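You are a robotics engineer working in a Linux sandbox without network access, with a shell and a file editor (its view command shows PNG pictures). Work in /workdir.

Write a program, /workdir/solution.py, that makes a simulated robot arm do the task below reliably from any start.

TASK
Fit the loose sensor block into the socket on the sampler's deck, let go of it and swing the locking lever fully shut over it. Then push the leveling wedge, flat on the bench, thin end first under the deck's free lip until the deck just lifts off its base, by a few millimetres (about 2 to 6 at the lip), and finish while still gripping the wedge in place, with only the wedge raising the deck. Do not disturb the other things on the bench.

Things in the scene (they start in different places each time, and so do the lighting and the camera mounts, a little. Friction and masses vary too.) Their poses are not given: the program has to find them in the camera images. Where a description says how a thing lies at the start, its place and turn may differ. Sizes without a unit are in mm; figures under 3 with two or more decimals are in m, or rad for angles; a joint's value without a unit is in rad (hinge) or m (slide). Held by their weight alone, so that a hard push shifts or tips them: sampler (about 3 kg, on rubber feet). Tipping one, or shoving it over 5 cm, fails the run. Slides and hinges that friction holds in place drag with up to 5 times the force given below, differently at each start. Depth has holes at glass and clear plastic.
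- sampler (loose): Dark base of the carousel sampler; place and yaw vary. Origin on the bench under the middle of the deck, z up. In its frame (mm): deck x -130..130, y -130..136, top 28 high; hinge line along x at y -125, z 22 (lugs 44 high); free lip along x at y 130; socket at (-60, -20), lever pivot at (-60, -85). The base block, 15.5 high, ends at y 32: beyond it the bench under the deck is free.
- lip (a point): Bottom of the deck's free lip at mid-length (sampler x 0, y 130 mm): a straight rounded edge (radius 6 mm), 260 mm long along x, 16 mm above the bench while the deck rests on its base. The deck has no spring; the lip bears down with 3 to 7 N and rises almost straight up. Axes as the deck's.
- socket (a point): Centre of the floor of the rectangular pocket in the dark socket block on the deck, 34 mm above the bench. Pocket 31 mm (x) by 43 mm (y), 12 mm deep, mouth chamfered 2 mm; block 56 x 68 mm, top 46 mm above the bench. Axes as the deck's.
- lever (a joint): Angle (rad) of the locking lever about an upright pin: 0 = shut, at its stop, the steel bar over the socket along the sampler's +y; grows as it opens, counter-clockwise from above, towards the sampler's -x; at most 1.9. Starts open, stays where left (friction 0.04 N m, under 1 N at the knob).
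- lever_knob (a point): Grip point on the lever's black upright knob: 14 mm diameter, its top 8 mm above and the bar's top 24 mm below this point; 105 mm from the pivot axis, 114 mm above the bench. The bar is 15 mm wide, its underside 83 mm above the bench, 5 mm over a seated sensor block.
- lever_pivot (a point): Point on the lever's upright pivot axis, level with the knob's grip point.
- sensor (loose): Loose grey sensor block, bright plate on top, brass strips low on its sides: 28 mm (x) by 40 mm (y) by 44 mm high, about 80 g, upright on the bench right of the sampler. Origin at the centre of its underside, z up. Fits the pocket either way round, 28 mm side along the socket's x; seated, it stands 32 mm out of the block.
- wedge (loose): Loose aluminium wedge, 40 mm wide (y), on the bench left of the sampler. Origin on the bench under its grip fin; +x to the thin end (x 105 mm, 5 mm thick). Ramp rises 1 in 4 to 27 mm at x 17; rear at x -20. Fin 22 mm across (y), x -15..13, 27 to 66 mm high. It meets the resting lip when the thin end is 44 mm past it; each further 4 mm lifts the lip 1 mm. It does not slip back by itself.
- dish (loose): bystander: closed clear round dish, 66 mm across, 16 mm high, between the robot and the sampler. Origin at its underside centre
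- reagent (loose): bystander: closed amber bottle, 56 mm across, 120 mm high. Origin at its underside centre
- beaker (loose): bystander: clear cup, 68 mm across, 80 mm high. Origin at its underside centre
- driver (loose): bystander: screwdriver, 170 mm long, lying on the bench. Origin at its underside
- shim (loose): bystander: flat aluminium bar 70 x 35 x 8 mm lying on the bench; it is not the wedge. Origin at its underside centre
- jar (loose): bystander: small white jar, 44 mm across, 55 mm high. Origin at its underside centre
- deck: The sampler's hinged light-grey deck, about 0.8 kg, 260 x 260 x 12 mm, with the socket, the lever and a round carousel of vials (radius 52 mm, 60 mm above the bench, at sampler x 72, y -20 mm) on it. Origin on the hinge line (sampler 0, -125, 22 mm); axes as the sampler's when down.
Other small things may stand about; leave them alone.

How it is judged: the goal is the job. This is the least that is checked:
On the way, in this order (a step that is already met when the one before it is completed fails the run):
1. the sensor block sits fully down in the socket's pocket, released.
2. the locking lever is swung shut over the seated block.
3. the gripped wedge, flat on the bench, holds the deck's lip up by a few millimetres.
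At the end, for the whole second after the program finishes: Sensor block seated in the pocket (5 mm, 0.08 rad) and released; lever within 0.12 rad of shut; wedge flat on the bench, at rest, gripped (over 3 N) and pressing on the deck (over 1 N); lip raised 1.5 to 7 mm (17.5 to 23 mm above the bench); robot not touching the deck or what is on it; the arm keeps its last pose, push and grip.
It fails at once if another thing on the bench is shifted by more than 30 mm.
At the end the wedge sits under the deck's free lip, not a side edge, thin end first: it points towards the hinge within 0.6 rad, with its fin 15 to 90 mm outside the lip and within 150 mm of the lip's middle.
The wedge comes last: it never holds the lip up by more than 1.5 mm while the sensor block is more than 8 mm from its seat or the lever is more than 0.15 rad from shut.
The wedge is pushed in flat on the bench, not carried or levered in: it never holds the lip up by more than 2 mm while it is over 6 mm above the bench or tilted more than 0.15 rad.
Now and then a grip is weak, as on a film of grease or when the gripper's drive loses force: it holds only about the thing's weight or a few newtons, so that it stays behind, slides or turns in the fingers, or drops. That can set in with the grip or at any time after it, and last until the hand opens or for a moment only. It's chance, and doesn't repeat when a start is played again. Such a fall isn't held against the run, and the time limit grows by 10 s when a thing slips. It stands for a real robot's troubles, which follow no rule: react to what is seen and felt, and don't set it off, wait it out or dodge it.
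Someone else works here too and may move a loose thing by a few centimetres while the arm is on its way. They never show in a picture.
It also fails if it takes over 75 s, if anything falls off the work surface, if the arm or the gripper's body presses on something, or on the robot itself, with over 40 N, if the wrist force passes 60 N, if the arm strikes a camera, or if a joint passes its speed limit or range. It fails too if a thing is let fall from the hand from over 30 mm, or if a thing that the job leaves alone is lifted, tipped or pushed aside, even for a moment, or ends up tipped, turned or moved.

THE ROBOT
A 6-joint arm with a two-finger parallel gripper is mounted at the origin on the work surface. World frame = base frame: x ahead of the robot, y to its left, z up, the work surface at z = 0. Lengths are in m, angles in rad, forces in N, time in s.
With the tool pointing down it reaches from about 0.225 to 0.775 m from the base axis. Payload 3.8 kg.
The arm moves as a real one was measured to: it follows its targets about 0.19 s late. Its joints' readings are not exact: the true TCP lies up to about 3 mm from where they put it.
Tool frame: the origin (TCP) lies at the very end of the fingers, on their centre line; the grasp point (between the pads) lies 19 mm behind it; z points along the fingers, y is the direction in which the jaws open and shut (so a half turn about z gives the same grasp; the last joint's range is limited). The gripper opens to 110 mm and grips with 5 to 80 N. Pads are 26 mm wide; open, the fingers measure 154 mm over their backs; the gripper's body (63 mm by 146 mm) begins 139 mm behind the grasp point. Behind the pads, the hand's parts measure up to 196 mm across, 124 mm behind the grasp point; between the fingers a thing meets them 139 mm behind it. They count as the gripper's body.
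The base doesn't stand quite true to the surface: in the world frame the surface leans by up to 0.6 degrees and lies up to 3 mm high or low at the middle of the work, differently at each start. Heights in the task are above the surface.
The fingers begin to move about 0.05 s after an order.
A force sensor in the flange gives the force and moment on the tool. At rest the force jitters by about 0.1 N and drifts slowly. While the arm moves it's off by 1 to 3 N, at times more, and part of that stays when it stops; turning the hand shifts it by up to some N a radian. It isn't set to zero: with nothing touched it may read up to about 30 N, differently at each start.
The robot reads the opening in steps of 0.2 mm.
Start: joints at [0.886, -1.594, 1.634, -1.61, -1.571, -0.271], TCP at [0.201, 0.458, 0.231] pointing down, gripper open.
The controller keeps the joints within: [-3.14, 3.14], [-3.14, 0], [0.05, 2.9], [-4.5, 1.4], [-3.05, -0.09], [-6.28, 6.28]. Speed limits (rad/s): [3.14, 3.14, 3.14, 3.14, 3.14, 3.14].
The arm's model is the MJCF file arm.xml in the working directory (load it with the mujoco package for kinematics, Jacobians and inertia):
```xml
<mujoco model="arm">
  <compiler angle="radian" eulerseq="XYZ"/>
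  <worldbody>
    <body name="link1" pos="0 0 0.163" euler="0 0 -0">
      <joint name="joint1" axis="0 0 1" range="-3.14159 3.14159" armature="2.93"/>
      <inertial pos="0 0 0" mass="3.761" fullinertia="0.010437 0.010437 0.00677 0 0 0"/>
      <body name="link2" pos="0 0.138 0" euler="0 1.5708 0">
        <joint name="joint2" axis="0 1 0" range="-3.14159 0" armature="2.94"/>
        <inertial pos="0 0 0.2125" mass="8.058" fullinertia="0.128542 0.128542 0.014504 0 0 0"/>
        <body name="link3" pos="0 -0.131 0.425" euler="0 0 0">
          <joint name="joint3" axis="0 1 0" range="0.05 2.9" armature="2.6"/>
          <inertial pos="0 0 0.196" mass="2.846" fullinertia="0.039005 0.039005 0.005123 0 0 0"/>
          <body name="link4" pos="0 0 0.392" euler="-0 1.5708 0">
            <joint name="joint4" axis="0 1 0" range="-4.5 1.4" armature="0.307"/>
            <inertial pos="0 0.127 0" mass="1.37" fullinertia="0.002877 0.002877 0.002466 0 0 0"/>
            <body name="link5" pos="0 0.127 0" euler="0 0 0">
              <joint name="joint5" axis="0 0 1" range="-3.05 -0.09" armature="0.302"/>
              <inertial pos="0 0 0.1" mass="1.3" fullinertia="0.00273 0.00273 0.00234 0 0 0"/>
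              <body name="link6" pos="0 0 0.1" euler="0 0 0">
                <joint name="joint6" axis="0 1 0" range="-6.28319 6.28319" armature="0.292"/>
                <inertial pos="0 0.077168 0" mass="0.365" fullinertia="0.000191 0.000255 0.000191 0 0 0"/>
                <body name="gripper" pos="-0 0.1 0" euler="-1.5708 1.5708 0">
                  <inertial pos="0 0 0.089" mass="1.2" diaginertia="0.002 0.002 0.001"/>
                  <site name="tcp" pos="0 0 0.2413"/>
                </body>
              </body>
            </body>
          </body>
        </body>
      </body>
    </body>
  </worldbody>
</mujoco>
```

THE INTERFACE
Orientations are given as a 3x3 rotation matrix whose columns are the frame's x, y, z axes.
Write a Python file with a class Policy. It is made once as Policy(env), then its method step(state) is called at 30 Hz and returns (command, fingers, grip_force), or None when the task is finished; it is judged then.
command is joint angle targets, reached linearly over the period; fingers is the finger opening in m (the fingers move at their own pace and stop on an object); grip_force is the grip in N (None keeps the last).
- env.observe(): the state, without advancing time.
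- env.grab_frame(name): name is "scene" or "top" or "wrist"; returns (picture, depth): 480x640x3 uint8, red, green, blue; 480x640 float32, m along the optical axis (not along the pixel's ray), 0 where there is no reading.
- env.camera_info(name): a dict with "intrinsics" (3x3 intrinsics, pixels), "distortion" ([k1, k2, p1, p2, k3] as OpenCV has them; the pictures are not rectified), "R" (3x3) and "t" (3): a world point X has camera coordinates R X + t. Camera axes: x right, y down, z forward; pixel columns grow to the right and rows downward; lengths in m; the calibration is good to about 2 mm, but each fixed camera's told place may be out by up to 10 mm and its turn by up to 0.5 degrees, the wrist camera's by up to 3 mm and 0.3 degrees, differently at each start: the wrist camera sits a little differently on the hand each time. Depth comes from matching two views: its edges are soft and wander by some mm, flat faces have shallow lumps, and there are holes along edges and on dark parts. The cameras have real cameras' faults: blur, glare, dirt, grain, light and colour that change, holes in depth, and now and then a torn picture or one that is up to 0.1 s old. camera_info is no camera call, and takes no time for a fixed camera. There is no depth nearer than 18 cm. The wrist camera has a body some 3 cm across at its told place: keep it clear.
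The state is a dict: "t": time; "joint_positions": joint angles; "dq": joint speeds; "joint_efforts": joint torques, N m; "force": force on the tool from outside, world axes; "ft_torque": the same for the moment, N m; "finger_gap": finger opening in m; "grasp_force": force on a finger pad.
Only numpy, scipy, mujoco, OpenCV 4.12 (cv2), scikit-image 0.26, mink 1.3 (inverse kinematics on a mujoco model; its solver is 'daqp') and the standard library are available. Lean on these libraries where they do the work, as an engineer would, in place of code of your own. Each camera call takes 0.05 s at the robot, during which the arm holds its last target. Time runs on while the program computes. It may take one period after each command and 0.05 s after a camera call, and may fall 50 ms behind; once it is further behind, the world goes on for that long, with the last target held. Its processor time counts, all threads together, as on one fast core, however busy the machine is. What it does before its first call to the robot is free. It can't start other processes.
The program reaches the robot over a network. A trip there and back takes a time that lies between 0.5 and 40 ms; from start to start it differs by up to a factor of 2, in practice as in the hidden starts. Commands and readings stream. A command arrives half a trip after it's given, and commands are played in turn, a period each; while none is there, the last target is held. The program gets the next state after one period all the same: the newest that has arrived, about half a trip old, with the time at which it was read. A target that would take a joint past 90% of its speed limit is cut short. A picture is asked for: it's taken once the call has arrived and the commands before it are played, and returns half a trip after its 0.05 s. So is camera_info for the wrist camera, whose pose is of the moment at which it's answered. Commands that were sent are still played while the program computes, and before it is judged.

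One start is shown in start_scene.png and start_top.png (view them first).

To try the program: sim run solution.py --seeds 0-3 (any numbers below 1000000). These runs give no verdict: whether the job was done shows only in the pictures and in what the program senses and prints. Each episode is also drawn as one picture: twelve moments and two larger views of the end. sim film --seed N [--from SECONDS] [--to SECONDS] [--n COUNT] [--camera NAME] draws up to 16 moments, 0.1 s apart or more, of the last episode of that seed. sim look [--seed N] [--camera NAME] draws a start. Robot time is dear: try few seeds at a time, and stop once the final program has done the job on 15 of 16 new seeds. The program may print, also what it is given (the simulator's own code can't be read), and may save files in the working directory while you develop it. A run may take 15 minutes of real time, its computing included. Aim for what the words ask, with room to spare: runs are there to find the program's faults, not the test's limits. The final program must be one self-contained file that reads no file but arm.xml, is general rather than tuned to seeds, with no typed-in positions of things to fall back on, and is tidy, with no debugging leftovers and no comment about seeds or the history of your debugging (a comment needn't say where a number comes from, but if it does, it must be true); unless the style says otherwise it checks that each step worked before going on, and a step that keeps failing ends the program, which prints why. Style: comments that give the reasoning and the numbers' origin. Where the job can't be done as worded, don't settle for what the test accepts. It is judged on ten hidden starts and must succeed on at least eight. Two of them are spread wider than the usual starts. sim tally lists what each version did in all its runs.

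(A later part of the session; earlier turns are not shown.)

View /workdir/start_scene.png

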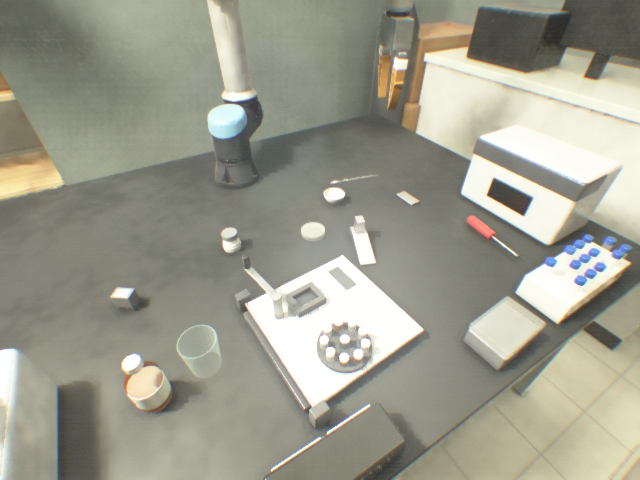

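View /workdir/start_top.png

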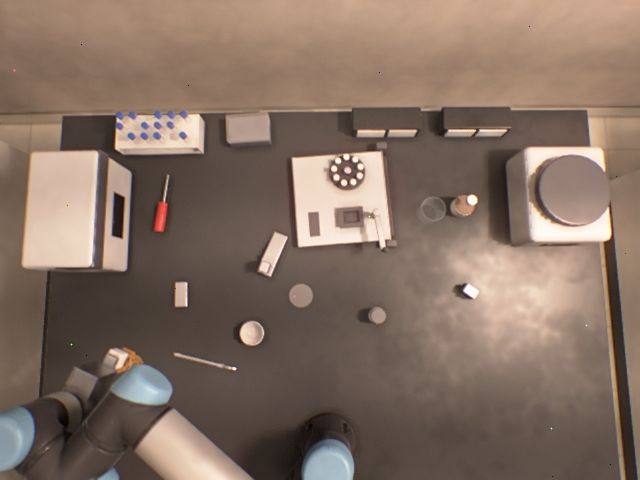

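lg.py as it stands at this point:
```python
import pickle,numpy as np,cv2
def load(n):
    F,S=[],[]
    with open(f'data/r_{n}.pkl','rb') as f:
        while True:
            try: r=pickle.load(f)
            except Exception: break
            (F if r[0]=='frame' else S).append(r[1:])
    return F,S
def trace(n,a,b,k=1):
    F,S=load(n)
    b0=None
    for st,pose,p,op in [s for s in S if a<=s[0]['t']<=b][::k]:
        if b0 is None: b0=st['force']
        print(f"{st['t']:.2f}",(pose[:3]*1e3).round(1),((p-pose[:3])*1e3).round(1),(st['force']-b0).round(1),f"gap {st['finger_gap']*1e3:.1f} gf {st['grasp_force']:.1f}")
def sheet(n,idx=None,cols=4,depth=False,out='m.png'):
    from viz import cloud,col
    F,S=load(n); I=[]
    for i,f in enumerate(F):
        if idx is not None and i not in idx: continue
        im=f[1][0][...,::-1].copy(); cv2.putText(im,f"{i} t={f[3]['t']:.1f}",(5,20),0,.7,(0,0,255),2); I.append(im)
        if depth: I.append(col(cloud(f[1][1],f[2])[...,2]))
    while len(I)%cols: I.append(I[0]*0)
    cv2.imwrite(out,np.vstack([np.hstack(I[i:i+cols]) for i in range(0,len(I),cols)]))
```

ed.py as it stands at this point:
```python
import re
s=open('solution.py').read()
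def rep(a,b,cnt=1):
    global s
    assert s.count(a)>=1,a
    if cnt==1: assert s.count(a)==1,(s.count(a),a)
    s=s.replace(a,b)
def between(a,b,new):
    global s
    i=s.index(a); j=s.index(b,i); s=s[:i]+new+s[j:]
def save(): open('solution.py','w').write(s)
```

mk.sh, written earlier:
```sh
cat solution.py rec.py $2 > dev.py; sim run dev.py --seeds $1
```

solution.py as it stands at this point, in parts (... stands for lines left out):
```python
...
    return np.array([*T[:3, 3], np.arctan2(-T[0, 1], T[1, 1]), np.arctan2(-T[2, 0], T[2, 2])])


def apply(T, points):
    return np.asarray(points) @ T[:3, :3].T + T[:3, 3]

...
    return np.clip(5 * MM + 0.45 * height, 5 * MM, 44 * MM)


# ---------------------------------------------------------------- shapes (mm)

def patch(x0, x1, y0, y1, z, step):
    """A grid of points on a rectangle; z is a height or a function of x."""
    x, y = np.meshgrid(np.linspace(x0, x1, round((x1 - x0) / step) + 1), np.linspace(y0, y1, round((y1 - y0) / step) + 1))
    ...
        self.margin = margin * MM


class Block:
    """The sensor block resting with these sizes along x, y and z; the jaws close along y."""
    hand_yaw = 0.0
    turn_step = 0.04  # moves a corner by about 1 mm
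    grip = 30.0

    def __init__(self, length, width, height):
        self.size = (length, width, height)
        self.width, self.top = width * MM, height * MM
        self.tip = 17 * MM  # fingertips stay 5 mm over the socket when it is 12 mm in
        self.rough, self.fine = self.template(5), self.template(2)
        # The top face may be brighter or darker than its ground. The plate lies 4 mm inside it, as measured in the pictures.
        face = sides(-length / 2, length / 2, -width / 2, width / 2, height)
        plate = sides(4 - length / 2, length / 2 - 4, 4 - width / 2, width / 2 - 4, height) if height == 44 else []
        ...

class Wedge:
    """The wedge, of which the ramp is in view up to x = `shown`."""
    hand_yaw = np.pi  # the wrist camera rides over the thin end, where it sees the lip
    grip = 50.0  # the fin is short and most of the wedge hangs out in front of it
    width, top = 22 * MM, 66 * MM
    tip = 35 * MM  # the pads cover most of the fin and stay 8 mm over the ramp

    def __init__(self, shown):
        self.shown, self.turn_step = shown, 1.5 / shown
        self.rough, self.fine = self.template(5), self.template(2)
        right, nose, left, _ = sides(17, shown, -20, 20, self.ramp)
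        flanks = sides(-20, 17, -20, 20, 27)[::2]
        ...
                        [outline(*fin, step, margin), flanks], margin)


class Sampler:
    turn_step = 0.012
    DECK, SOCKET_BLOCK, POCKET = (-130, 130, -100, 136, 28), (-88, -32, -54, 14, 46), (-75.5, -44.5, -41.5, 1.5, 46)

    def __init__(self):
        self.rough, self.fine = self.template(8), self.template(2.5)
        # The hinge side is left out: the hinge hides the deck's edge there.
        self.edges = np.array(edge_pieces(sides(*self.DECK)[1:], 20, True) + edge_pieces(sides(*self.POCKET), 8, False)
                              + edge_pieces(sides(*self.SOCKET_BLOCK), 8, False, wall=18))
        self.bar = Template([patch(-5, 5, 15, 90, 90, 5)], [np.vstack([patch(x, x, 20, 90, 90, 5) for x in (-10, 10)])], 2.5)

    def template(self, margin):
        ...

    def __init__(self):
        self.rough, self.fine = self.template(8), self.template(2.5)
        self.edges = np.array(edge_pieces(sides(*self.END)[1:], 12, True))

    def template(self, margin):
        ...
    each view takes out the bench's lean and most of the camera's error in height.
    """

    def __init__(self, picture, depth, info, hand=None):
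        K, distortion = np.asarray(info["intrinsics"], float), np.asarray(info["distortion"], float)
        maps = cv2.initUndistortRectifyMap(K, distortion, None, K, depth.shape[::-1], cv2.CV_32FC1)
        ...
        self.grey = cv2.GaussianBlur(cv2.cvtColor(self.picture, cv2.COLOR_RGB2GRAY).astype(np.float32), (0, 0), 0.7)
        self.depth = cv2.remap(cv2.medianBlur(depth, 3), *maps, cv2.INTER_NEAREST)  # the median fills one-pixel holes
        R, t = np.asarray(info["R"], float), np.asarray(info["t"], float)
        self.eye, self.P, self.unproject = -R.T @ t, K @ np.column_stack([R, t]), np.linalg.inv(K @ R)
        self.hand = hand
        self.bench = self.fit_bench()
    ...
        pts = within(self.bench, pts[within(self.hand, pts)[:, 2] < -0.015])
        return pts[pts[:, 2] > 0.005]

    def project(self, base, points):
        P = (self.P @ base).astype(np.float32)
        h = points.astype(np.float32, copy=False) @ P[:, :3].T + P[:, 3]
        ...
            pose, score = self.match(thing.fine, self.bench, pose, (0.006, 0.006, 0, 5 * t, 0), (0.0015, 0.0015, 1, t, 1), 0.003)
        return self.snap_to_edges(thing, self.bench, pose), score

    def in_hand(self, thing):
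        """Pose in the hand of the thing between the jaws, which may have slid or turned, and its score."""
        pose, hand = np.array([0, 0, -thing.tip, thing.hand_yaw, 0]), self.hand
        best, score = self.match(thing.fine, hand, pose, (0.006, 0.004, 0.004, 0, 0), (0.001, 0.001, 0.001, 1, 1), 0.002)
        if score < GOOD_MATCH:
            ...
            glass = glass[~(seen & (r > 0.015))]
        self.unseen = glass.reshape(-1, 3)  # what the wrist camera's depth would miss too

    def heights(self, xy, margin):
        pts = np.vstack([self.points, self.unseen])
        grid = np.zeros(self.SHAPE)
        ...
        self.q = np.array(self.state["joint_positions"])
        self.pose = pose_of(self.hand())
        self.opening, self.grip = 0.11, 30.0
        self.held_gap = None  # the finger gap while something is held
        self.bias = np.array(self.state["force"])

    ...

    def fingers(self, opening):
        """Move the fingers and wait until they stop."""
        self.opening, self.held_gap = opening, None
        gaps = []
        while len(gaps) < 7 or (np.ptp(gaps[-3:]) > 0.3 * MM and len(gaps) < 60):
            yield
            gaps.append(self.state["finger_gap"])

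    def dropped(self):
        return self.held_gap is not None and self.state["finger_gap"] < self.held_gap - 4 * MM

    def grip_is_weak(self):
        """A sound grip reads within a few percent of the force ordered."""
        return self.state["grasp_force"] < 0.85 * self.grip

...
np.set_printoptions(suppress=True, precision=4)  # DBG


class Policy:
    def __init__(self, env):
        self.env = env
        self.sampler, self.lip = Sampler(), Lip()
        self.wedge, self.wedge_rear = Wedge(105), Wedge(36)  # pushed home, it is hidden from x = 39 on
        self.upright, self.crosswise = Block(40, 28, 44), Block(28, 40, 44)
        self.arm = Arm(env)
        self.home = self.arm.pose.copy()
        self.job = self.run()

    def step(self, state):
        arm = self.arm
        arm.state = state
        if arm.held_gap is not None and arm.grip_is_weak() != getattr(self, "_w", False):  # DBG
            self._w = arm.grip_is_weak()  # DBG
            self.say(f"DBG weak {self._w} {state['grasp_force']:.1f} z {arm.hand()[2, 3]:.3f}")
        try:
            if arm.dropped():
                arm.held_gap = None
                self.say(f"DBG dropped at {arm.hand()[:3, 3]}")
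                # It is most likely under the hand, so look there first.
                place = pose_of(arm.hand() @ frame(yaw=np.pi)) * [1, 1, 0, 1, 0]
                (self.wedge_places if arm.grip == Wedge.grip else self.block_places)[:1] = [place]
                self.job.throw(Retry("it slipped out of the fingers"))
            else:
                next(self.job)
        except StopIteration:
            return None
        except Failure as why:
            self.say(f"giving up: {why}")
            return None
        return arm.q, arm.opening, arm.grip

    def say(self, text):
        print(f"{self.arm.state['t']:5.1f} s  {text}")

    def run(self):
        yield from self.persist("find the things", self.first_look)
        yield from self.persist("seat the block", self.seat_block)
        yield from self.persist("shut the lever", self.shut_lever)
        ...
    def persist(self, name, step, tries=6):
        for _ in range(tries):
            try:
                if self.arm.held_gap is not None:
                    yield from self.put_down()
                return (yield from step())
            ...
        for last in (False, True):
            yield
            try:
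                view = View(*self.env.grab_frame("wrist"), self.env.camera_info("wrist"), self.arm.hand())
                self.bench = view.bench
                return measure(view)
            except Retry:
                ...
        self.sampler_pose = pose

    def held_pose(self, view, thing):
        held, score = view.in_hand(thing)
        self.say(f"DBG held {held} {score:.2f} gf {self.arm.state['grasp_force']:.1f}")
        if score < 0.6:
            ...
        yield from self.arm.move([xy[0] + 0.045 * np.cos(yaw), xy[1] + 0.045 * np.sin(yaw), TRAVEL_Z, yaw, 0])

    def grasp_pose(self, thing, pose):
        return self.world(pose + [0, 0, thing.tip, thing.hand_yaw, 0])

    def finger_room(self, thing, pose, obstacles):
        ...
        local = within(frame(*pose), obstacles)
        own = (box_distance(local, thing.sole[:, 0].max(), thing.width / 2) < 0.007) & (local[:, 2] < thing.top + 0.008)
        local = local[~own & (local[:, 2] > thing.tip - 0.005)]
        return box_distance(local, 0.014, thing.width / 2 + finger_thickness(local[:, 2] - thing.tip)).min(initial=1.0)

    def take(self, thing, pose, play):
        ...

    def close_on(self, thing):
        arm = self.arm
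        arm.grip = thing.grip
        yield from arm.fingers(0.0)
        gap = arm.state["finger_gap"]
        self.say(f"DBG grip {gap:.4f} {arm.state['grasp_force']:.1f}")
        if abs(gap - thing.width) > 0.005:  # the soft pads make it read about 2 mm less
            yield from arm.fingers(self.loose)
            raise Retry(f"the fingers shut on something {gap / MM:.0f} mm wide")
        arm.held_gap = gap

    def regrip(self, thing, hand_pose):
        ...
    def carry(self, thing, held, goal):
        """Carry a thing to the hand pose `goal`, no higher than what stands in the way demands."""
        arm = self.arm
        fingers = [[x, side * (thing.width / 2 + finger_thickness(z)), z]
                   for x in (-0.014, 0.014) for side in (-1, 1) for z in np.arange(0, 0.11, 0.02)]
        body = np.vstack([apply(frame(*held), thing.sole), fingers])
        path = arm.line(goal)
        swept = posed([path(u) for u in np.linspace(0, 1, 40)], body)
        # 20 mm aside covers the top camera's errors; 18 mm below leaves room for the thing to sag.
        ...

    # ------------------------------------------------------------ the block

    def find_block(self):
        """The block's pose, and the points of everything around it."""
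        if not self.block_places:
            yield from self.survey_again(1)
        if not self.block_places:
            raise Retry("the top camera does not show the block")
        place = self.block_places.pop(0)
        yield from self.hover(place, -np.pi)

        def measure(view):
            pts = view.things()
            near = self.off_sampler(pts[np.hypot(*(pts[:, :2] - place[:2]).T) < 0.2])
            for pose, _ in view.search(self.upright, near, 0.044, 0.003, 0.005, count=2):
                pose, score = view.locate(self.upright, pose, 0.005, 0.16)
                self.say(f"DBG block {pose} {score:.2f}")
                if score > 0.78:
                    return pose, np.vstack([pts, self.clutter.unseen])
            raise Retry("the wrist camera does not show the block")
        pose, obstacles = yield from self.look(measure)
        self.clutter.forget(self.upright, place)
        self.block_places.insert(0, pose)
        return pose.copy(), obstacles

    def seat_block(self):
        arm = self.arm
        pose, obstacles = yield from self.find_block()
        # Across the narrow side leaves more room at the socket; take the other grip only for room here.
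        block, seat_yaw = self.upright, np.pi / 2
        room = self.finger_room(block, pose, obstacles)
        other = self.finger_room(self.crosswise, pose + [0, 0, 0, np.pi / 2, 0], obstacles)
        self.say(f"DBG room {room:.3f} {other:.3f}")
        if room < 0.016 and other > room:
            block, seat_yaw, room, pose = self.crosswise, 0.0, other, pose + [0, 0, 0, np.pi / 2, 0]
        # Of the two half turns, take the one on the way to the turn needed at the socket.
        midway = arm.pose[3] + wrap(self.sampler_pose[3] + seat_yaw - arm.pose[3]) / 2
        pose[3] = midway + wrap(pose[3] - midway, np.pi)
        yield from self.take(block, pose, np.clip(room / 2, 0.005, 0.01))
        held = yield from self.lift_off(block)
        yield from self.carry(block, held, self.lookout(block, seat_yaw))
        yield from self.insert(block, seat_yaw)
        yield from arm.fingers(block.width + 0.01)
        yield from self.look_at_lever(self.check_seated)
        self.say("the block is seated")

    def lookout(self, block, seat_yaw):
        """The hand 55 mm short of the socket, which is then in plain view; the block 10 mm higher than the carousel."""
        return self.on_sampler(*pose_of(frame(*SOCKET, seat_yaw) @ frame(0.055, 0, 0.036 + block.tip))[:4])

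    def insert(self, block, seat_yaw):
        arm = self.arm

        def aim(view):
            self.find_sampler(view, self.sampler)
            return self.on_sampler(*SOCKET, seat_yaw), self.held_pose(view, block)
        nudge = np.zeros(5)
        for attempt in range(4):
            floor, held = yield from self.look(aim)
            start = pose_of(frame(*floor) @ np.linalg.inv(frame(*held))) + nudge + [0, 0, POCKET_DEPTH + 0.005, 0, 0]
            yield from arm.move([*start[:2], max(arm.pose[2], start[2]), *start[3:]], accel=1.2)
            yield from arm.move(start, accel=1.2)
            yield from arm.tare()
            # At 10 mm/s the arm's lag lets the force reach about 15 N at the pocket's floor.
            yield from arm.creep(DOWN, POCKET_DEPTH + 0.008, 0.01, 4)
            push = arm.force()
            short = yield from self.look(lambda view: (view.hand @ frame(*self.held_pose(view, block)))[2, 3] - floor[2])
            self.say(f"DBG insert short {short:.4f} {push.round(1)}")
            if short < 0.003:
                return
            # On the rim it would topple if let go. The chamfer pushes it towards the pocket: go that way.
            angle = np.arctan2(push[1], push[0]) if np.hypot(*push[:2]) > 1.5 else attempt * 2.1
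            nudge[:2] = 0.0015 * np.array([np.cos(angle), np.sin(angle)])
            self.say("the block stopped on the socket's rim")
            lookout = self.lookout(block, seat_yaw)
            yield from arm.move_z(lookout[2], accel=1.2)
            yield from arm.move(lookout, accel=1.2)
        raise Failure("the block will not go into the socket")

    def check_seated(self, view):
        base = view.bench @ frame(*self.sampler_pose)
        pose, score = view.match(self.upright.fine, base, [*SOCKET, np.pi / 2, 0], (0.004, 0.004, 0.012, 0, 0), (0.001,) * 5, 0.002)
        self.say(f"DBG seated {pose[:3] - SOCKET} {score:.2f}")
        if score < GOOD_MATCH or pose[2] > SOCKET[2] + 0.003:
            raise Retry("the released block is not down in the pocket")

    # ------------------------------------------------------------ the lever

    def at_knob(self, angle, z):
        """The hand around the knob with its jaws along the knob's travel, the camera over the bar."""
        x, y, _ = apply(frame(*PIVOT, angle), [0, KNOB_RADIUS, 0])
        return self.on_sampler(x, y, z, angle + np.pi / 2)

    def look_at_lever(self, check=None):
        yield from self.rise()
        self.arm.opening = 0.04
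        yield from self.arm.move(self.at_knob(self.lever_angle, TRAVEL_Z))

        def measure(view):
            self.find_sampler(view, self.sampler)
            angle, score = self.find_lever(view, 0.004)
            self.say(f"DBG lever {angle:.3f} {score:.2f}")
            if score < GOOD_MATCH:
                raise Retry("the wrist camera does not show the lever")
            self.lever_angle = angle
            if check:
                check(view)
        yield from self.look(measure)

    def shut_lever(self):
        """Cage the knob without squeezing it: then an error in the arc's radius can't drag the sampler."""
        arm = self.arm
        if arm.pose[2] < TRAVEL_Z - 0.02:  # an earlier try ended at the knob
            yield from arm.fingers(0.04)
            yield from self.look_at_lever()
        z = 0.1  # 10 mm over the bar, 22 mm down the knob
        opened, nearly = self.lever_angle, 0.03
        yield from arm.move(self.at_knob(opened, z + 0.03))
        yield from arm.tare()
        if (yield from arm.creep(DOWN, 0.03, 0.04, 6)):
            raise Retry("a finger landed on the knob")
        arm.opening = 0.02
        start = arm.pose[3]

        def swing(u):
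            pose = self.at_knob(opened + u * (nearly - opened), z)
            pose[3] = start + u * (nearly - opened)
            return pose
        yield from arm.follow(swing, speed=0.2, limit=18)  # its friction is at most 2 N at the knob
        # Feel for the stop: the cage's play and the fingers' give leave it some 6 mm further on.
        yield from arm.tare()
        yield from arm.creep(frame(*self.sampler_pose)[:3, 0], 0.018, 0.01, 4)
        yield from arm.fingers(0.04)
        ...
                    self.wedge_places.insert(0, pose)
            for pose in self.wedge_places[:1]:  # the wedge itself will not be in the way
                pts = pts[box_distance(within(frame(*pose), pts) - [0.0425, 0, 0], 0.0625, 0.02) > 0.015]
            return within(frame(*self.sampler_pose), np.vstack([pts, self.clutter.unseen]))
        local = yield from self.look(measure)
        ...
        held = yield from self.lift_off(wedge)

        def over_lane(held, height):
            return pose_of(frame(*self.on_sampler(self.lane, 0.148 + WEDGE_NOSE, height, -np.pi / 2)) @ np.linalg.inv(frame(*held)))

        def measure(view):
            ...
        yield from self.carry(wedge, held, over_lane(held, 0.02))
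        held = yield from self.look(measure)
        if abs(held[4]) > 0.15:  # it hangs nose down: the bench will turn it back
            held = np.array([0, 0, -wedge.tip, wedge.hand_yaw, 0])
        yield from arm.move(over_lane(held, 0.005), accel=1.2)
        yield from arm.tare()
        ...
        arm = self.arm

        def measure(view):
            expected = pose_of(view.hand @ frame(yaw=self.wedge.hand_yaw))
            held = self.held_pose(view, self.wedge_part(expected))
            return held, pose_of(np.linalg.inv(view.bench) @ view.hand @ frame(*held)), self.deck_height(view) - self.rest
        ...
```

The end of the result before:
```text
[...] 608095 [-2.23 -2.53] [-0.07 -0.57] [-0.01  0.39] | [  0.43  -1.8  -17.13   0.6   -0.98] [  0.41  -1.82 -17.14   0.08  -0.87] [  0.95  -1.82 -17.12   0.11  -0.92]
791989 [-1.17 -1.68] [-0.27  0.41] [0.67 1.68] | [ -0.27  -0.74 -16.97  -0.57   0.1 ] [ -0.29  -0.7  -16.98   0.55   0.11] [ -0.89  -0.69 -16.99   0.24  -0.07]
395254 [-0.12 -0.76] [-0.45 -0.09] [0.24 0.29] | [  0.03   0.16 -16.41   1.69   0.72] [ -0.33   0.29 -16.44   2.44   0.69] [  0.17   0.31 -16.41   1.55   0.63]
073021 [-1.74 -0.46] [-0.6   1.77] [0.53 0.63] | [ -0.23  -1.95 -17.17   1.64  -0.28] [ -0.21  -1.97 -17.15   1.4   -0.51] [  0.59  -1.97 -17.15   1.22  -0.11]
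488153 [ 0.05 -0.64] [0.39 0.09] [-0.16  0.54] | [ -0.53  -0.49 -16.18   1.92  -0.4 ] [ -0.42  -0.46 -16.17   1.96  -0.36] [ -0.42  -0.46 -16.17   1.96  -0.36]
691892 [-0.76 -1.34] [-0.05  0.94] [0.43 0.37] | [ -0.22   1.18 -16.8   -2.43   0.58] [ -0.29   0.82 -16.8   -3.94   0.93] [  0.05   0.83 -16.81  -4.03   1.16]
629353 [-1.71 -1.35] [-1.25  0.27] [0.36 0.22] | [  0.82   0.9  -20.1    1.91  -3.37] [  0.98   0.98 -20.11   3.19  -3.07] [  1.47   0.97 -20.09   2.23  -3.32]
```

```bash
cd /workdir; python -c "
from lg import *
sheet('395254',idx=[2,3,4],cols=3)"
```

View /workdir/m.png

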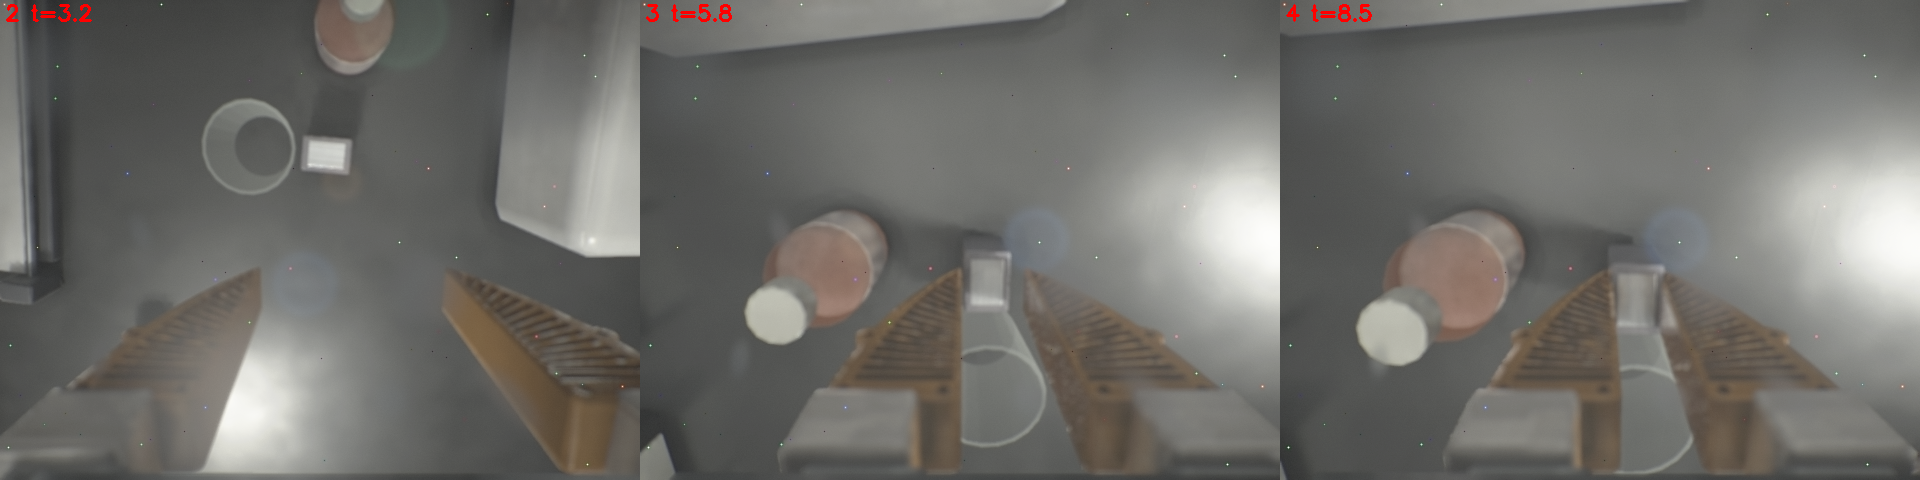

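```bash
cd /workdir; cat > t12.py <<'E'
from lg import *
from solution import *
np.set_printoptions(suppress=True,precision=2,linewidth=200)
U=Block(40,28,44)
for n in ('165421','512751','608095','791989','395254','073021','488153','691892','629353'):
    F=load(n)[0]; V=[f for f in F if f[0]=='wrist']; mk=lambda f:View(*f[1],f[2],f[4]); v=mk(V[0])
    p=within(v.hand,v.cloud(1))*1e3; p=p[(p[:,2]>15)&(p[:,2]<40)&(abs(p[:,0])<8)&(abs(abs(p[:,1])-55)<8)]
    a,b=p[p[:,1]>0,1],p[p[:,1]<0,1]; print(n,len(a),len(b),np.median(a).round(1),np.median(b).round(1),((np.median(a)+np.median(b))/2).round(1),(mk(V[3]).in_hand(U)[0][1]*1e3).round(1))
E
python t12.py
```

```text
165421 500 193 56.0 -54.0 1.0 0.4
512751 470 254 54.3 -55.1 -0.4 -0.7
608095 391 261 53.0 -55.7 -1.4 -1.8
791989 472 247 54.1 -55.1 -0.5 -0.7
395254 471 255 55.7 -54.3 0.7 0.2
073021 424 241 52.4 -56.0 -1.8 -1.9
488153 509 211 54.9 -54.5 0.2 -0.5
691892 490 218 56.5 -52.5 2.0 1.2
629353 479 253 55.9 -52.9 1.5 0.9
```

```bash
cd /workdir; cat > e5.py <<'E'
from ed import *
import ed
# --- shapes
between("class Block:","        self.rough, self.fine = self.template(5), self.template(2)\n        # The top face",'''class Block:
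    """The sensor block resting with these sizes along x, y and z; the jaws close along y, `shift` mm off its middle."""
    turn_step = 0.04  # moves a corner by about 1 mm
    grip = 30.0

    def __init__(self, length, width, height, shift=0):
        self.size = (length, width, height)
        self.width, self.top = width * MM, height * MM
        self.tip = 17 * MM  # the fingertips stay 5 mm over the socket when the block is 12 mm in
        self.in_hand = np.array([-shift * MM, 0, -self.tip, 0, 0])
''')
rep("    hand_yaw = np.pi  # the wrist camera rides over the thin end, where it sees the lip\n","")
rep("""stay 8 mm over the ramp
""","""stay 8 mm over the ramp
    in_hand = np.array([0, 0, -tip, np.pi, 0])  # the wrist camera rides over the thin end, where it sees the lip
""")
rep("grip = 50.0","grip = 40.0")
between("        # The hinge side is left out","        self.bar =",'''        # The edges nearest the socket; the deck's side and its lip give the turn.
        self.edges = np.array(edge_pieces([sides(*self.DECK)[3], LIP_EDGE], 20, True) + edge_pieces(sides(*self.POCKET), 8, False)
                              + edge_pieces(sides(*self.SOCKET_BLOCK), 8, False, wall=18))
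''')
rep("class Sampler:",'''# The lip is round, so seen from above its outline lies level with its axis, 22 mm high.
LIP_EDGE = (np.array([130, 136.4, 22]), np.array([-130, 136.4, 22]))


class Sampler:''')
rep("edge_pieces(sides(*self.END)[1:], 12, True)","edge_pieces(sides(*self.END)[1::2] + [LIP_EDGE], 12, True)")
rep("""

# ---------------------------------------------------------------- shapes""",'''

def hand_points(gap):
    """Points on the outside of the fingers, the gripper's body and the wrist camera, in the hand's frame."""
    fingers = [[x, side * (gap / 2 + finger_thickness(z)), z]
               for x in (-0.014, 0.014) for side in (-1, 1) for z in np.arange(0, 0.15, 0.02)]
    body = lattice((0, 0, 0.2), (0.032, 0.073, 0.042), (0.064 / 2, 0.073 / 2, 0.042))  # from the task
    camera = lattice((-0.08, 0, 0.222), (0.02, 0.04, 0.02), (0.02, 0.02, 0.02))
    return np.vstack([fingers, body, camera])


# ---------------------------------------------------------------- shapes''')
# --- view
rep("def __init__(self, picture, depth, info, hand=None):","def __init__(self, picture, depth, info, hand=None, sideways=0.0):")
rep("""        self.eye, self.P,""","""        if hand is not None:
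            t = t + R @ hand[:3, 1] * sideways  # the wrist camera's known error across the jaws
        self.eye, self.P,""")
rep("    def project(self, base",'''    def finger_offset(self):
        """Where the middle of the wide open jaws appears across the hand: the camera's error that way."""
        x, y, z = within(self.hand, self.cloud(1)).T
        pads = y[(np.abs(x) < 0.008) & (np.abs(np.abs(y) - 0.055) < 0.008) & (z > 0.015) & (z < 0.04)]
        left, right = pads[pads > 0], pads[pads < 0]
        return (np.median(left) + np.median(right)) / 2 if min(len(left), len(right)) > 50 else 0.0

    def warmth(self, base, points):
        """How much redder than blue the picture is at the points: high on brass, near 0 on grey."""
        u, v, _ = self.project(base, points[None])
        red, _, blue = cv2.remap(self.picture, u, v, cv2.INTER_LINEAR)[0].mean(0)
        return (red - blue) / (red + blue + 1)

    def project(self, base''')
rep("pose, hand = np.array([0, 0, -thing.tip, thing.hand_yaw, 0]), self.hand","pose, hand = thing.in_hand, self.hand")
rep("    def in_hand(self, thing):","    def between_jaws(self, thing):")
rep("view.in_hand(thing)","view.between_jaws(thing)")
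rep("    def heights(self, xy",'''    def glass(self, view):
        """The glass as a wrist view narrows it down: near where the top camera had it, and not seen through."""
        pts = (self.unseen[::3] + lattice((0, 0, 0), (0.01, 0.01, 0), (0.01, 0.01, 1))[:, None])[:, :30000]
        if not pts.size:
            return self.unseen
        r, seen = view.behind(view.bench, pts)
        return pts[~seen | (np.abs(r) < 0.003)]

    def heights(self, xy''')
rep("np.vstack([pts, self.clutter.unseen])","np.vstack([pts, self.clutter.glass(view)])",2)
# --- arm
between("    def dropped(self)","    def grip_is_weak",'''    def dropped(self):
        """The soft pads give up to 4 mm under the full force; a gap 7 mm too narrow is empty."""
        return self.held is not None and self.state["finger_gap"] < self.held.width - 7 * MM

''')
rep("self.held_gap = None  # the finger gap while something is held","self.held = None  # the thing in the fingers")
rep("self.opening, self.held_gap = opening, None","self.opening, self.held = opening, None")
rep("arm.held_gap = gap","arm.held = thing")
rep("self.arm.held_gap is not None","self.arm.held is not None")
between("class Policy:","    def say(self",'''class Policy:
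    def __init__(self, env):
        self.env = env
        self.sampler, self.lip = Sampler(), Lip()
        self.wedge, self.wedge_rear = Wedge(105), Wedge(36)  # pushed home, it is hidden from x = 39 on
        # The ways to grip the standing block, the best first: across its narrow side leaves more room at the socket.
        self.grips = [Block(40, 28, 44, shift) for shift in (0, -9, 9)] + [Block(28, 40, 44, shift) for shift in (0, -6, 6)]
        self.upright, self.lying = self.grips[0], [Block(44, 40, 28), Block(44, 28, 40)]
        self.camera_error = None
        self.arm = Arm(env)
        self.home = self.arm.pose.copy()
        self.job = self.run()

    def step(self, state):
        arm = self.arm
        arm.state = state
        if arm.held is not None and arm.grip_is_weak() != getattr(self, "_w", False):  # DBG
            self._w = arm.grip_is_weak()  # DBG
            self.say(f"DBG weak {self._w} {state['grasp_force']:.1f} of {arm.grip} z {arm.hand()[2, 3]:.3f}")
        try:
            if arm.dropped():
                # It is most likely under the hand, so that is the first place to look.
                places = self.block_places if isinstance(arm.held, Block) else self.wedge_places
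                places[:1] = [pose_of(arm.hand() @ frame(*arm.held.in_hand)) * [1, 1, 0, 1, 0]]
                arm.held = None
                self.job.throw(Retry("it slipped out of the fingers"))
            else:
                if arm.held is not None and arm.grip_is_weak():
                    arm.grip = 80.0  # all the gripper has: it may be enough to keep hold
                next(self.job)
        except StopIteration:
            return None
        except Failure as why:
            self.say(f"giving up: {why}")
            return None
        return arm.q, arm.opening, arm.grip

''')
rep("""                view = View(*self.env.grab_frame("wrist"), self.env.camera_info("wrist"), self.arm.hand())
""","""                shot = (*self.env.grab_frame("wrist"), self.env.camera_info("wrist"), self.arm.hand())
                if self.camera_error is None:  # the first look is taken with the fingers wide open
                    self.camera_error = View(*shot).finger_offset()
                view = View(*shot, self.camera_error)
""")
rep("return self.world(pose + [0, 0, thing.tip, thing.hand_yaw, 0])","return hand_for(self.world(pose), thing.in_hand)")
rep("def apply(T, points):",'''def hand_for(pose, held):
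    """The hand's pose that puts a thing, held at `held`, at `pose`."""
    return pose_of(frame(*pose) @ np.linalg.inv(frame(*held)))


def apply(T, points):''')
rep("pose_of(frame(*floor) @ np.linalg.inv(frame(*held)))","hand_for(floor, held)")
rep("pose_of(frame(*self.on_sampler(self.lane, 0.148 + WEDGE_NOSE, height, -np.pi / 2)) @ np.linalg.inv(frame(*held)))","hand_for(self.on_sampler(self.lane, 0.148 + WEDGE_NOSE, height, -np.pi / 2), held)")
rep("held = np.array([0, 0, -wedge.tip, wedge.hand_yaw, 0])","held = wedge.in_hand")
rep("frame(yaw=self.wedge.hand_yaw)","frame(*self.wedge.in_hand)")
rep("""        return box_distance(local, 0.014, thing.width""","""        return box_distance(local + [thing.in_hand[0], 0, 0], 0.014, thing.width""")
between("        fingers = [[x, side * (thing.width / 2","        path = arm.line(goal)","        body = np.vstack([apply(frame(*held), thing.sole), hand_points(thing.width)])\n")
between("    def find_block(self):","    def lookout(self",'''    def find_block(self):
        """The block's shape as it rests, its pose, and the points of everything around it."""
        if not self.block_places:
            yield from self.survey_again(1)
        if not self.block_places:
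            raise Retry("the top camera does not show the block")
        place = self.block_places.pop(0)
        yield from self.hover(place, -np.pi)

        def measure(view):
            pts = view.things()
            near = pts[np.hypot(*(pts[:, :2] - place[:2]).T) < 0.25]
            local = within(frame(*self.sampler_pose), near)
            on_bench, on_deck = self.off_sampler(near), near[box_distance(local, 0.13, 0.136) == 0]
            on_socket = near[box_distance(local - SOCKET, 0.028, 0.034) == 0]
            # It starts upright on the bench. After a fall it may rest on any face, on the deck or in the socket too.
            grounds = [(on_bench, 0.0), (on_deck, DECK_TOP), (on_socket, SOCKET[2]), (on_socket, SOCKET[2] + POCKET_DEPTH)]
            found = []
            for shape in [self.upright] + self.lying:
                for points, z in grounds:
                    for pose, _ in view.search(shape, points, z + shape.top, 0.003, 0.005, z, count=2):
                        found.append((*view.locate(shape, pose, 0.005, 0.16), shape))
            pose, score, shape = max(found, key=lambda f: f[1], default=(None, 0.0, None))
            self.say(f"DBG block {pose} {[(round(float(f[1]), 2), f[2].size[2]) for f in sorted(found, key=lambda f: -f[1])[:3]]}")
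            if score < 0.8:
                raise Retry("the wrist camera does not show the block")
            return shape, pose, np.vstack([pts, self.clutter.glass(view)])
        shape, pose, obstacles = yield from self.look(measure)
        self.clutter.forget(self.upright, place)
        self.block_places.insert(0, pose)
        return shape, pose.copy(), obstacles

    def seat_block(self):
        shape, pose, obstacles = yield from self.find_block()
        if shape is not self.upright:
            yield from self.stand_up(shape, pose, obstacles)
            raise Retry("it had fallen over, and has been stood up")
        if pose[2] != SOCKET[2]:  # unless it has dropped into the pocket
            block, pose, seat_yaw, room = self.choose_grip(pose, obstacles)
            yield from self.take(block, pose, np.clip(room / 2, 0.004, 0.01))
            held = yield from self.lift_off(block)
            yield from self.carry(block, held, self.lookout(block, seat_yaw))
            yield from self.insert(block, seat_yaw)
            self.block_places[:1] = [self.on_sampler(*SOCKET)]
            yield from self.arm.fingers(block.width + 0.01)
        yield from self.look_at_lever(self.check_seated)
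        self.say("the block is seated")

    def choose_grip(self, pose, obstacles):
        """The first grip with 14 mm of room for the fingers, or else the one with the most."""
        options = []
        for block in self.grips:
            across = 0.0 if block.width < 0.03 else np.pi / 2
            seat_yaw = np.pi / 2 - across  # keeps the hand clear of the open lever
            # Of the two half turns, take the one on the way to the turn needed at the socket.
            midway = self.arm.pose[3] + wrap(self.sampler_pose[3] + seat_yaw - self.arm.pose[3]) / 2
            turned = np.r_[pose[:3], midway + wrap(pose[3] + across - midway, np.pi), 0]
            options.append((block, turned, seat_yaw, self.finger_room(block, turned, obstacles)))
        self.say(f"DBG room {np.array([o[3] for o in options])}")
        return max(options, key=lambda option: min(option[3], 0.014))

    def upper_end(self, shape, pose):
        """The pose of a lying block, turned so that x points to its top: the brass strips are at the other end."""
        ends = patch(9, 19, -12, 12, 0, 2) * MM
        for side in (1, -1):
            if shape.width > shape.top:  # a face with strips is uppermost
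                strips = ends + [0, 0, shape.top]
                yield from self.hover(pose, self.arm.pose[3])
            else:  # the strips are on its flanks: look from the side
                strips = ends[:, [0, 2, 1]] + [0, side * shape.width / 2, shape.top / 2]
                yaw = self.arm.pose[3] + wrap(pose[3] - self.arm.pose[3], np.pi)
                yield from self.hover(apply(frame(*pose), [0, side * 0.14, 0]), yaw)
            lead = yield from self.look(lambda view: view.warmth(view.bench @ frame(*pose), strips * [-1, 1, 1])
                                        - view.warmth(view.bench @ frame(*pose), strips))
            self.say(f"DBG brass {lead:.3f}")
            if abs(lead) > 0.025:
                return pose + [0, 0, 0, 0 if lead > 0 else np.pi, 0]
        raise Retry("the picture does not show which end of the fallen block is its top")

    def tilt_room(self, hands, gap):
        """For each of many hand poses, the least height of the hand over the clutter; -1 if the arm can't take the pose."""
        body = posed(hands, hand_points(gap))
        under = self.clutter.heights(body, 0.015)
        room = np.where(under > 0, body[..., 2] - under, 1.0).min(1)
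        # The wrist, 0.34 m up the hand, must stay clear of the arm's own base and within its reach.
        wrist = np.hypot(*posed(hands, [[0, 0, 0.34]])[:, 0, :2].T)
        return np.where((wrist > 0.28) & (wrist < 0.75), room, -1.0)

    def stand_up(self, shape, pose, obstacles):
        """Grip a lying block with the hand leaning towards its top, swing it a quarter turn, and set it on the bench."""
        arm = self.arm
        pose = yield from self.upper_end(shape, pose)
        self.clutter.forget(shape, pose)
        # The fingertips go 15 mm in from the two faces it stands on in turn, so that their corners clear the bench.
        grips = np.array([[-0.007, 0, 0.015, yaw, lean * np.cos(yaw)] for lean in (0.785, 0.6, 0.45) for yaw in (0, np.pi)])
        picks = np.array([pose_of(frame(*self.world(pose)) @ frame(*g)) for g in grips])
        # Only the parts over the fingertips count here: the tips go beside the block, wherever it rests.
        pick_room = self.tilt_room(picks + [0, 0, 0.03, 0, 0], shape.width + 0.024) - 0.03
        spots = lattice((*pose[:2], 0, 0, 0), (0.24, 0.24, 0, np.pi, 0), (0.03, 0.03, 1, np.pi / 6, 1))
        spots = spots[(self.clutter.heights(spots, 0.06) == 0) & (np.abs(np.hypot(*spots[:, :2].T) - 0.5) < 0.18) & (spots[:, 0] > 0.25)]
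        standing = frame(z=0.022, pitch=-np.pi / 2) @ frame(z=-shape.top / 2)
        best = (np.inf, None, None, None)
        for grip, pick, room in zip(grips, picks, pick_room):
            local = pose_of(standing @ frame(*grip))
            puts = np.column_stack([posed(spots, [local[:3]])[:, 0], spots[:, 3] + local[3], np.full(len(spots), local[4])])
            cost = (np.hypot(*(spots[:, :2] - pose[:2]).T) + 0.1 * np.abs(wrap(puts[:, 3] - pick[3])) + 0.05 * abs(wrap(pick[3] - arm.pose[3]))
                    + 0.2 * abs(local[4]) + 20 * max(-room, 0))
            cost[self.tilt_room(puts, shape.width + 0.024) < 0.015] = np.inf
            if len(cost) and room > -0.5 and cost.min() < best[0]:
                best = (cost.min(), grip, pick, puts[cost.argmin()])
        _, grip, pick, put = best
        self.say(f"DBG stand {pick_room} {best}")
        if grip is None:
            raise Failure("there is no room to stand the fallen block up")

        self.loose = arm.opening = shape.width + 2 * np.clip(self.finger_room(shape, pose, obstacles) / 2, 0.006, 0.012)
        above = shape.top + 0.005  # the fingers' lower corners start just over the block
        yield from arm.move([*pick[:2], TRAVEL_Z, *pick[3:]])
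        yield from arm.move(pick + [0, 0, above, 0, 0])
        yield from arm.tare()
        if (yield from arm.creep(DOWN, above, 0.03, 6)) and arm.pose[2] > pick[2] + 0.004:
            raise Retry("a finger landed on something")
        yield from self.close_on(shape)
        put = self.world(put)
        yield from self.carry(shape, pose_of(np.linalg.inv(frame(*grip))), put + [0, 0, 0.01, 0, 0])
        self.block_places[:1] = [put * [1, 1, 0, 1, 0]]
        yield from self.put_down(0.018)

''')
between("            # At 10 mm/s the arm's lag","            short = yield",'''            # At the mouth it takes about 10 N for the chamfer to bend the soft fingers aside; after that, feel for the floor.
            # At 10 mm/s the arm's lag adds about 10 N to either limit.
            if not (yield from arm.creep(DOWN, 0.012, 0.01, 12, coast=False)):
                yield from arm.creep(DOWN, POCKET_DEPTH + 0.008 - 0.012, 0.01, 6)
            push = arm.force()  # DBG
''')
between("            # On the rim it would topple","            self.say(\"the block stopped",'''            # On the rim it would topple if let go. Measure afresh, and try a little to one side after another.
            nudge[:2] = 0.0015 * np.cos(attempt * 2.1), 0.0015 * np.sin(attempt * 2.1)
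''')
rep("""        arm.grip = thing.grip
        yield from arm.fingers(0.0)""","""        arm.grip = thing.grip
        yield from arm.fingers(0.0)""")
save()
E
python e5.py; cat > x3.py <<'E'

# test hook: open the fingers part-way through the first carry, as a failed grip would
class Policy(Policy):
    def carry(s,thing,held,goal):
        g=super().carry(thing,held,goal)
        if not getattr(s,'_did',0):
            s._did=1; n=10+int(abs(goal[0])*1e5)%50; print('drop after',n)
            for i,_ in enumerate(g):
                if i==n: s.arm.opening=.034 if thing.width<.03 else .046
                if i==n+7: s.arm.opening=0.
                yield
        else: yield from g
    def run(s):
        yield from s.first_look(); yield from s.persist('seat',s.seat_block)
E
sh mk.sh 20-23 x3.py
```

```text
seed 20: ran (40.9 s, 0.45 s of it while the program computed)
  peaks (forces smoothed over 0.04 s; joint_speed as a share of its limit): {'wrist_N': 14.66, 'joint_speed': 0.7}; upsets: ['sensor was moved 26 mm at 2.4 s']
  printed:
    log data/r_150578.pkl
      0.0 s  DBG top [ 0.561  -0.0765  0.      0.0153  0.    ] lever 1.29 wedge [0.401  0.3102 0.     5.7025 0.    ] block [ 0.4249 -0.4767  0.      1.9071  0.    ]
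      3.4 s  DBG block [ 0.4025 -0.4573  0.      1.9218  0.    ] [(0.92, 44), (0.63, 40), (0.62, 28)]
      3.4 s  DBG room [0.1098 0.1016 0.1181 0.0988 0.1036 0.0942]
      5.7 s  DBG close [ 0.4064 -0.4564  0.     -4.3525  0.    ] 0.90
      7.7 s  DBG grip 0.0260 30.0
      8.4 s  DBG held [-0.0007 -0.0005 -0.0162  0.0127  0.0101] 0.76 gf 30.0
    drop after 53
      8.4 s  DBG carry at 0.122
     10.3 s  DBG weak True 16.8 of 30.0 z 0.122
     10.6 s  seat: it slipped out of the fingers
     12.8 s  DBG block [ 0.4355 -0.2564  0.      1.8087  0.    ] [(0.95, 40), (0.74, 28), (0.68, 28)]
     14.3 s  DBG brass -0.138
     14.3 s  DBG stand [0.97   0.97   0.0104 0.0104 0.0086 0.0086] (np.float64(0.24094993263457995), array([-0.007 ,  0.    ,  0.015 ,  3.1416, -0.785 ]), array([ 0.4339, -0.2496,  0.0167,  1.8087, -0.785 ]), array([ 0.4355, -0.3214,  0.015 ,  1.5708,  0.7858]))
     18.3 s  DBG grip 0.0263 30.0
     18.3 s  DBG carry at 0.078
     18.3 s  DBG weak False 30.0 of 30.0 z 0.017
     19.2 s  DBG weak True 9.0 of 30.0 z 0.078
     19.3 s  DBG weak False 80.1 of 80.0 z 0.077
     22.6 s  seat: it had fallen over, and has been stood up
     25.5 s  DBG block [ 0.4342 -0.3223  0.      1.5876  0.    ] [(0.91, 44), (0.75, 44), (0.63, 44)]
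     25.5 s  DBG room [0.103  0.1068 0.094  0.0813 0.0813 0.0813]
     28.1 s  DBG close [ 0.437  -0.3226  0.     -4.7053  0.    ] 0.90
     30.2 s  DBG grip 0.0260 30.0
     30.9 s  DBG held [-0.0003 -0.0006 -0.0161  0.0322 -0.0014] 0.76 gf 30.0
     30.9 s  DBG carry at 0.122
     33.7 s  DBG sampler [ 0.5638 -0.0613  0.      0.0384  0.    ] 0.73
     33.7 s  DBG held [-0.0006 -0.0007 -0.0164  0.0301  0.0011] 0.76 gf 30.0
     36.9 s  DBG held [-0.0005 -0.0007 -0.016   0.0262  0.0004] 0.76 gf 30.0
     36.9 s  DBG insert short 0.0015 [-3.   1.1  8.3]
     39.5 s  DBG sampler [ 0.5609 -0.0603  0.      0.0389  0.    ] 0.86
     39.5 s  DBG lever 1.383 0.90
     39.5 s  DBG seated [0.0017 0.0025 0.0005] 0.90
     39.5 s  the block is seated
seed 21: ran (14.54 s, 0.34 s of it while the program computed)
  peaks (forces smoothed over 0.04 s; joint_speed as a share of its limit): {'wrist_N': 1.95, 'joint_speed': 0.7}
  printed:
    log data/r_723172.pkl
      0.0 s  DBG top [ 0.685  -0.1169  0.      6.1301  0.    ] lever 1.65 wedge [0.4274 0.422  0.     6.1984 0.    ] block [ 0.5758 -0.335   0.      0.8959  0.    ]
      3.1 s  DBG block [ 0.5692 -0.3468  0.      4.2508  0.    ] [(0.94, 44), (0.74, 28), (0.72, 44)]
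      3.1 s  DBG room [0.0168 0.0168 0.0168 0.0551 0.0611 0.0491]
      6.0 s  DBG close [ 0.5688 -0.3467  0.     -5.1681  0.    ] 0.89
      8.0 s  DBG grip 0.0260 30.0
      8.7 s  DBG held [-0.0005  0.0001 -0.0162  0.0136  0.0082] 0.76 gf 30.0
    drop after 17
      8.7 s  DBG carry at 0.126
      9.4 s  DBG weak True 17.0 of 30.0 z 0.099
      9.7 s  seat: it slipped out of the fingers
     12.1 s  DBG block [ 0.6265 -0.3573  0.      5.8189  0.    ] [(0.95, 28), (0.77, 44), (0.69, 28)]
     13.2 s  DBG brass 0.127
     13.2 s  DBG stand [-1.03 -1.03 -1.03 -1.03 -1.03 -1.03] (inf, None, None, None)
     13.2 s  giving up: there is no room to stand the fallen block up
seed 22: ran (37.23 s, 0.39 s of it while the program computed)
  peaks (forces smoothed over 0.04 s; joint_speed as a share of its limit): {'wrist_N': 11.12, 'joint_speed': 0.67}
  printed:
    log data/r_654480.pkl
      0.0 s  DBG top [0.6433 0.0501 0.     0.052  0.    ] lever 1.31 wedge [0.3934 0.3702 0.     6.1166 0.    ] block [ 0.471  -0.3582  0.      5.2851  0.    ]
      3.0 s  DBG block [ 0.4766 -0.3544  0.      5.2055  0.    ] [(0.89, 44), (0.63, 28), (0.62, 44)]
      3.0 s  DBG room [0.0759 0.0751 0.0771 0.0875 0.0929 0.0822]
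      5.2 s  DBG close [ 0.4765 -0.3539  0.     -4.2229  0.    ] 0.88
      7.1 s  DBG grip 0.0260 30.0
      7.9 s  DBG held [-0.001  -0.0008 -0.0164  0.0167  0.0134] 0.76 gf 30.0
    drop after 20
      7.9 s  DBG carry at 0.119
      8.7 s  DBG weak True 17.4 of 30.0 z 0.107
      9.0 s  seat: it slipped out of the fingers
     10.8 s  DBG block [ 0.5398 -0.3388  0.      3.6683  0.    ] [(0.94, 28), (0.62, 40), (0.61, 28)]
     11.8 s  DBG brass -0.147
     11.8 s  DBG stand [-1.03   -1.03   -0.0413 -0.0413 -0.035  -0.035 ] (np.float64(0.9499709365193195), array([-0.007 ,  0.    ,  0.015 ,  3.1416, -0.45  ]), array([ 0.5337, -0.3424,  0.0131, -2.6149, -0.45  ]), array([ 0.5389, -0.3393,  0.015 ,  3.6652,  1.1208]))
     15.2 s  DBG grip 0.0378 30.0
     15.2 s  DBG carry at 0.038
     15.2 s  DBG weak False 30.0 of 30.0 z 0.013
     17.3 s  DBG weak True 25.3 of 30.0 z 0.032
     18.9 s  seat: it had fallen over, and has been stood up
     21.6 s  DBG block [ 0.5405 -0.3367  0.      2.1171  0.    ] [(0.9, 44), (0.66, 40), (0.62, 28)]
     21.6 s  DBG room [0.0137 0.0136 0.0166 0.0331 0.0372 0.0296]
     23.7 s  DBG close [ 0.5407 -0.3365  0.     -4.1164  0.    ] 0.88
     25.9 s  DBG grip 0.0260 29.9
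     25.9 s  DBG weak False 29.9 of 30.0 z 0.015
     26.6 s  DBG held [-0.0091 -0.0006 -0.0164 -0.0179  0.0018] 0.81 gf 29.9
     26.6 s  DBG carry at 0.119
     30.0 s  DBG sampler [0.6508 0.0599 0.     0.0901 0.    ] 0.72
     30.0 s  DBG held [-0.0092 -0.0002 -0.0166 -0.0307  0.0036] 0.81 gf 29.9
     33.2 s  DBG held [-0.0093 -0.     -0.0163 -0.0735  0.0081] 0.81 gf 29.9
     33.2 s  DBG insert short 0.0009 [-1.7  0.6  7.5]
     35.9 s  DBG sampler [0.6475 0.0612 0.     0.0824 0.    ] 0.86
     35.9 s  DBG lever 1.487 0.89
     35.9 s  DBG seated [ 0.0016 -0.0008  0.0004] 0.92
     35.9 s  the block is seated
seed 23: ran (28.72 s, 0.38 s of it while the program computed)
  peaks (forces smoothed over 0.04 s; joint_speed as a share of its limit): {'wrist_N': 3.09, 'joint_speed': 0.71}; upsets: ['sensor was moved 27 mm at 2.1 s']
  printed:
    log data/r_227534.pkl
      0.0 s  DBG top [ 0.6115 -0.0686  0.      6.0966  0.    ] lever 1.30 wedge [0.5642 0.2437 0.     5.9826 0.    ] block [ 0.5589 -0.3343  0.      0.839   0.    ]
      3.0 s  DBG block [ 0.5772 -0.3086  0.      0.9968  0.    ] [(0.93, 44), (0.61, 28), (0.6, 40)]
      3.0 s  DBG room [0.     0.     0.     0.0009 0.0069 0.    ]
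      6.3 s  DBG close [ 0.5791 -0.3099  0.     -0.5972  0.    ] 0.85
      8.4 s  DBG grip 0.0378 30.0
      9.2 s  DBG held [ 0.0083 -0.0002 -0.0166 -0.0054 -0.0588] 0.80 gf 30.0
    drop after 52
      9.2 s  DBG carry at 0.130
     11.0 s  DBG weak True 12.0 of 30.0 z 0.130
     11.3 s  seat: it slipped out of the fingers
     14.5 s  DBG block [ 0.5978 -0.0796  0.028   2.0364  0.    ] [(0.93, 44), (0.78, 44), (0.74, 28)]
     14.5 s  DBG room [0.0016 0.0043 0.0011 0.0019 0.0028 0.    ]
     16.6 s  DBG close [ 0.599  -0.0787  0.028  -4.2514  0.    ] 0.85
     18.6 s  DBG grip 0.0260 30.0
     18.6 s  DBG weak False 30.0 of 30.0 z 0.051
     19.3 s  DBG held [ 0.0081 -0.0001 -0.0163  0.0005  0.0145] 0.73 gf 29.0
     19.3 s  DBG carry at 0.093
     21.0 s  DBG sampler [ 0.6123 -0.0539  0.      6.1548  0.    ] 0.76
     21.0 s  DBG held [ 0.0079 -0.0006 -0.0164 -0.0006  0.0123] 0.73 gf 29.0
     24.7 s  DBG held [ 0.0085 -0.0005 -0.0126 -0.0104  0.01  ] 0.73 gf 29.0
     24.7 s  DBG insert short 0.0011 [-0.6 -0.1  3.8]
     27.4 s  DBG sampler [ 0.609  -0.0537  0.      6.1443  0.    ] 0.86
     27.4 s  DBG lever 1.270 0.89
     27.4 s  DBG seated [0.002  0.0009 0.0001] 0.94
     27.4 s  the block is seated
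seed 20 drawn, picture: /workdir/pics/film_30_20.png
seed 21 drawn, picture: /workdir/pics/film_30_21.png
seed 22 drawn, picture: /workdir/pics/film_30_22.png
seed 23 drawn, picture: /workdir/pics/film_30_23.png
4 run
```

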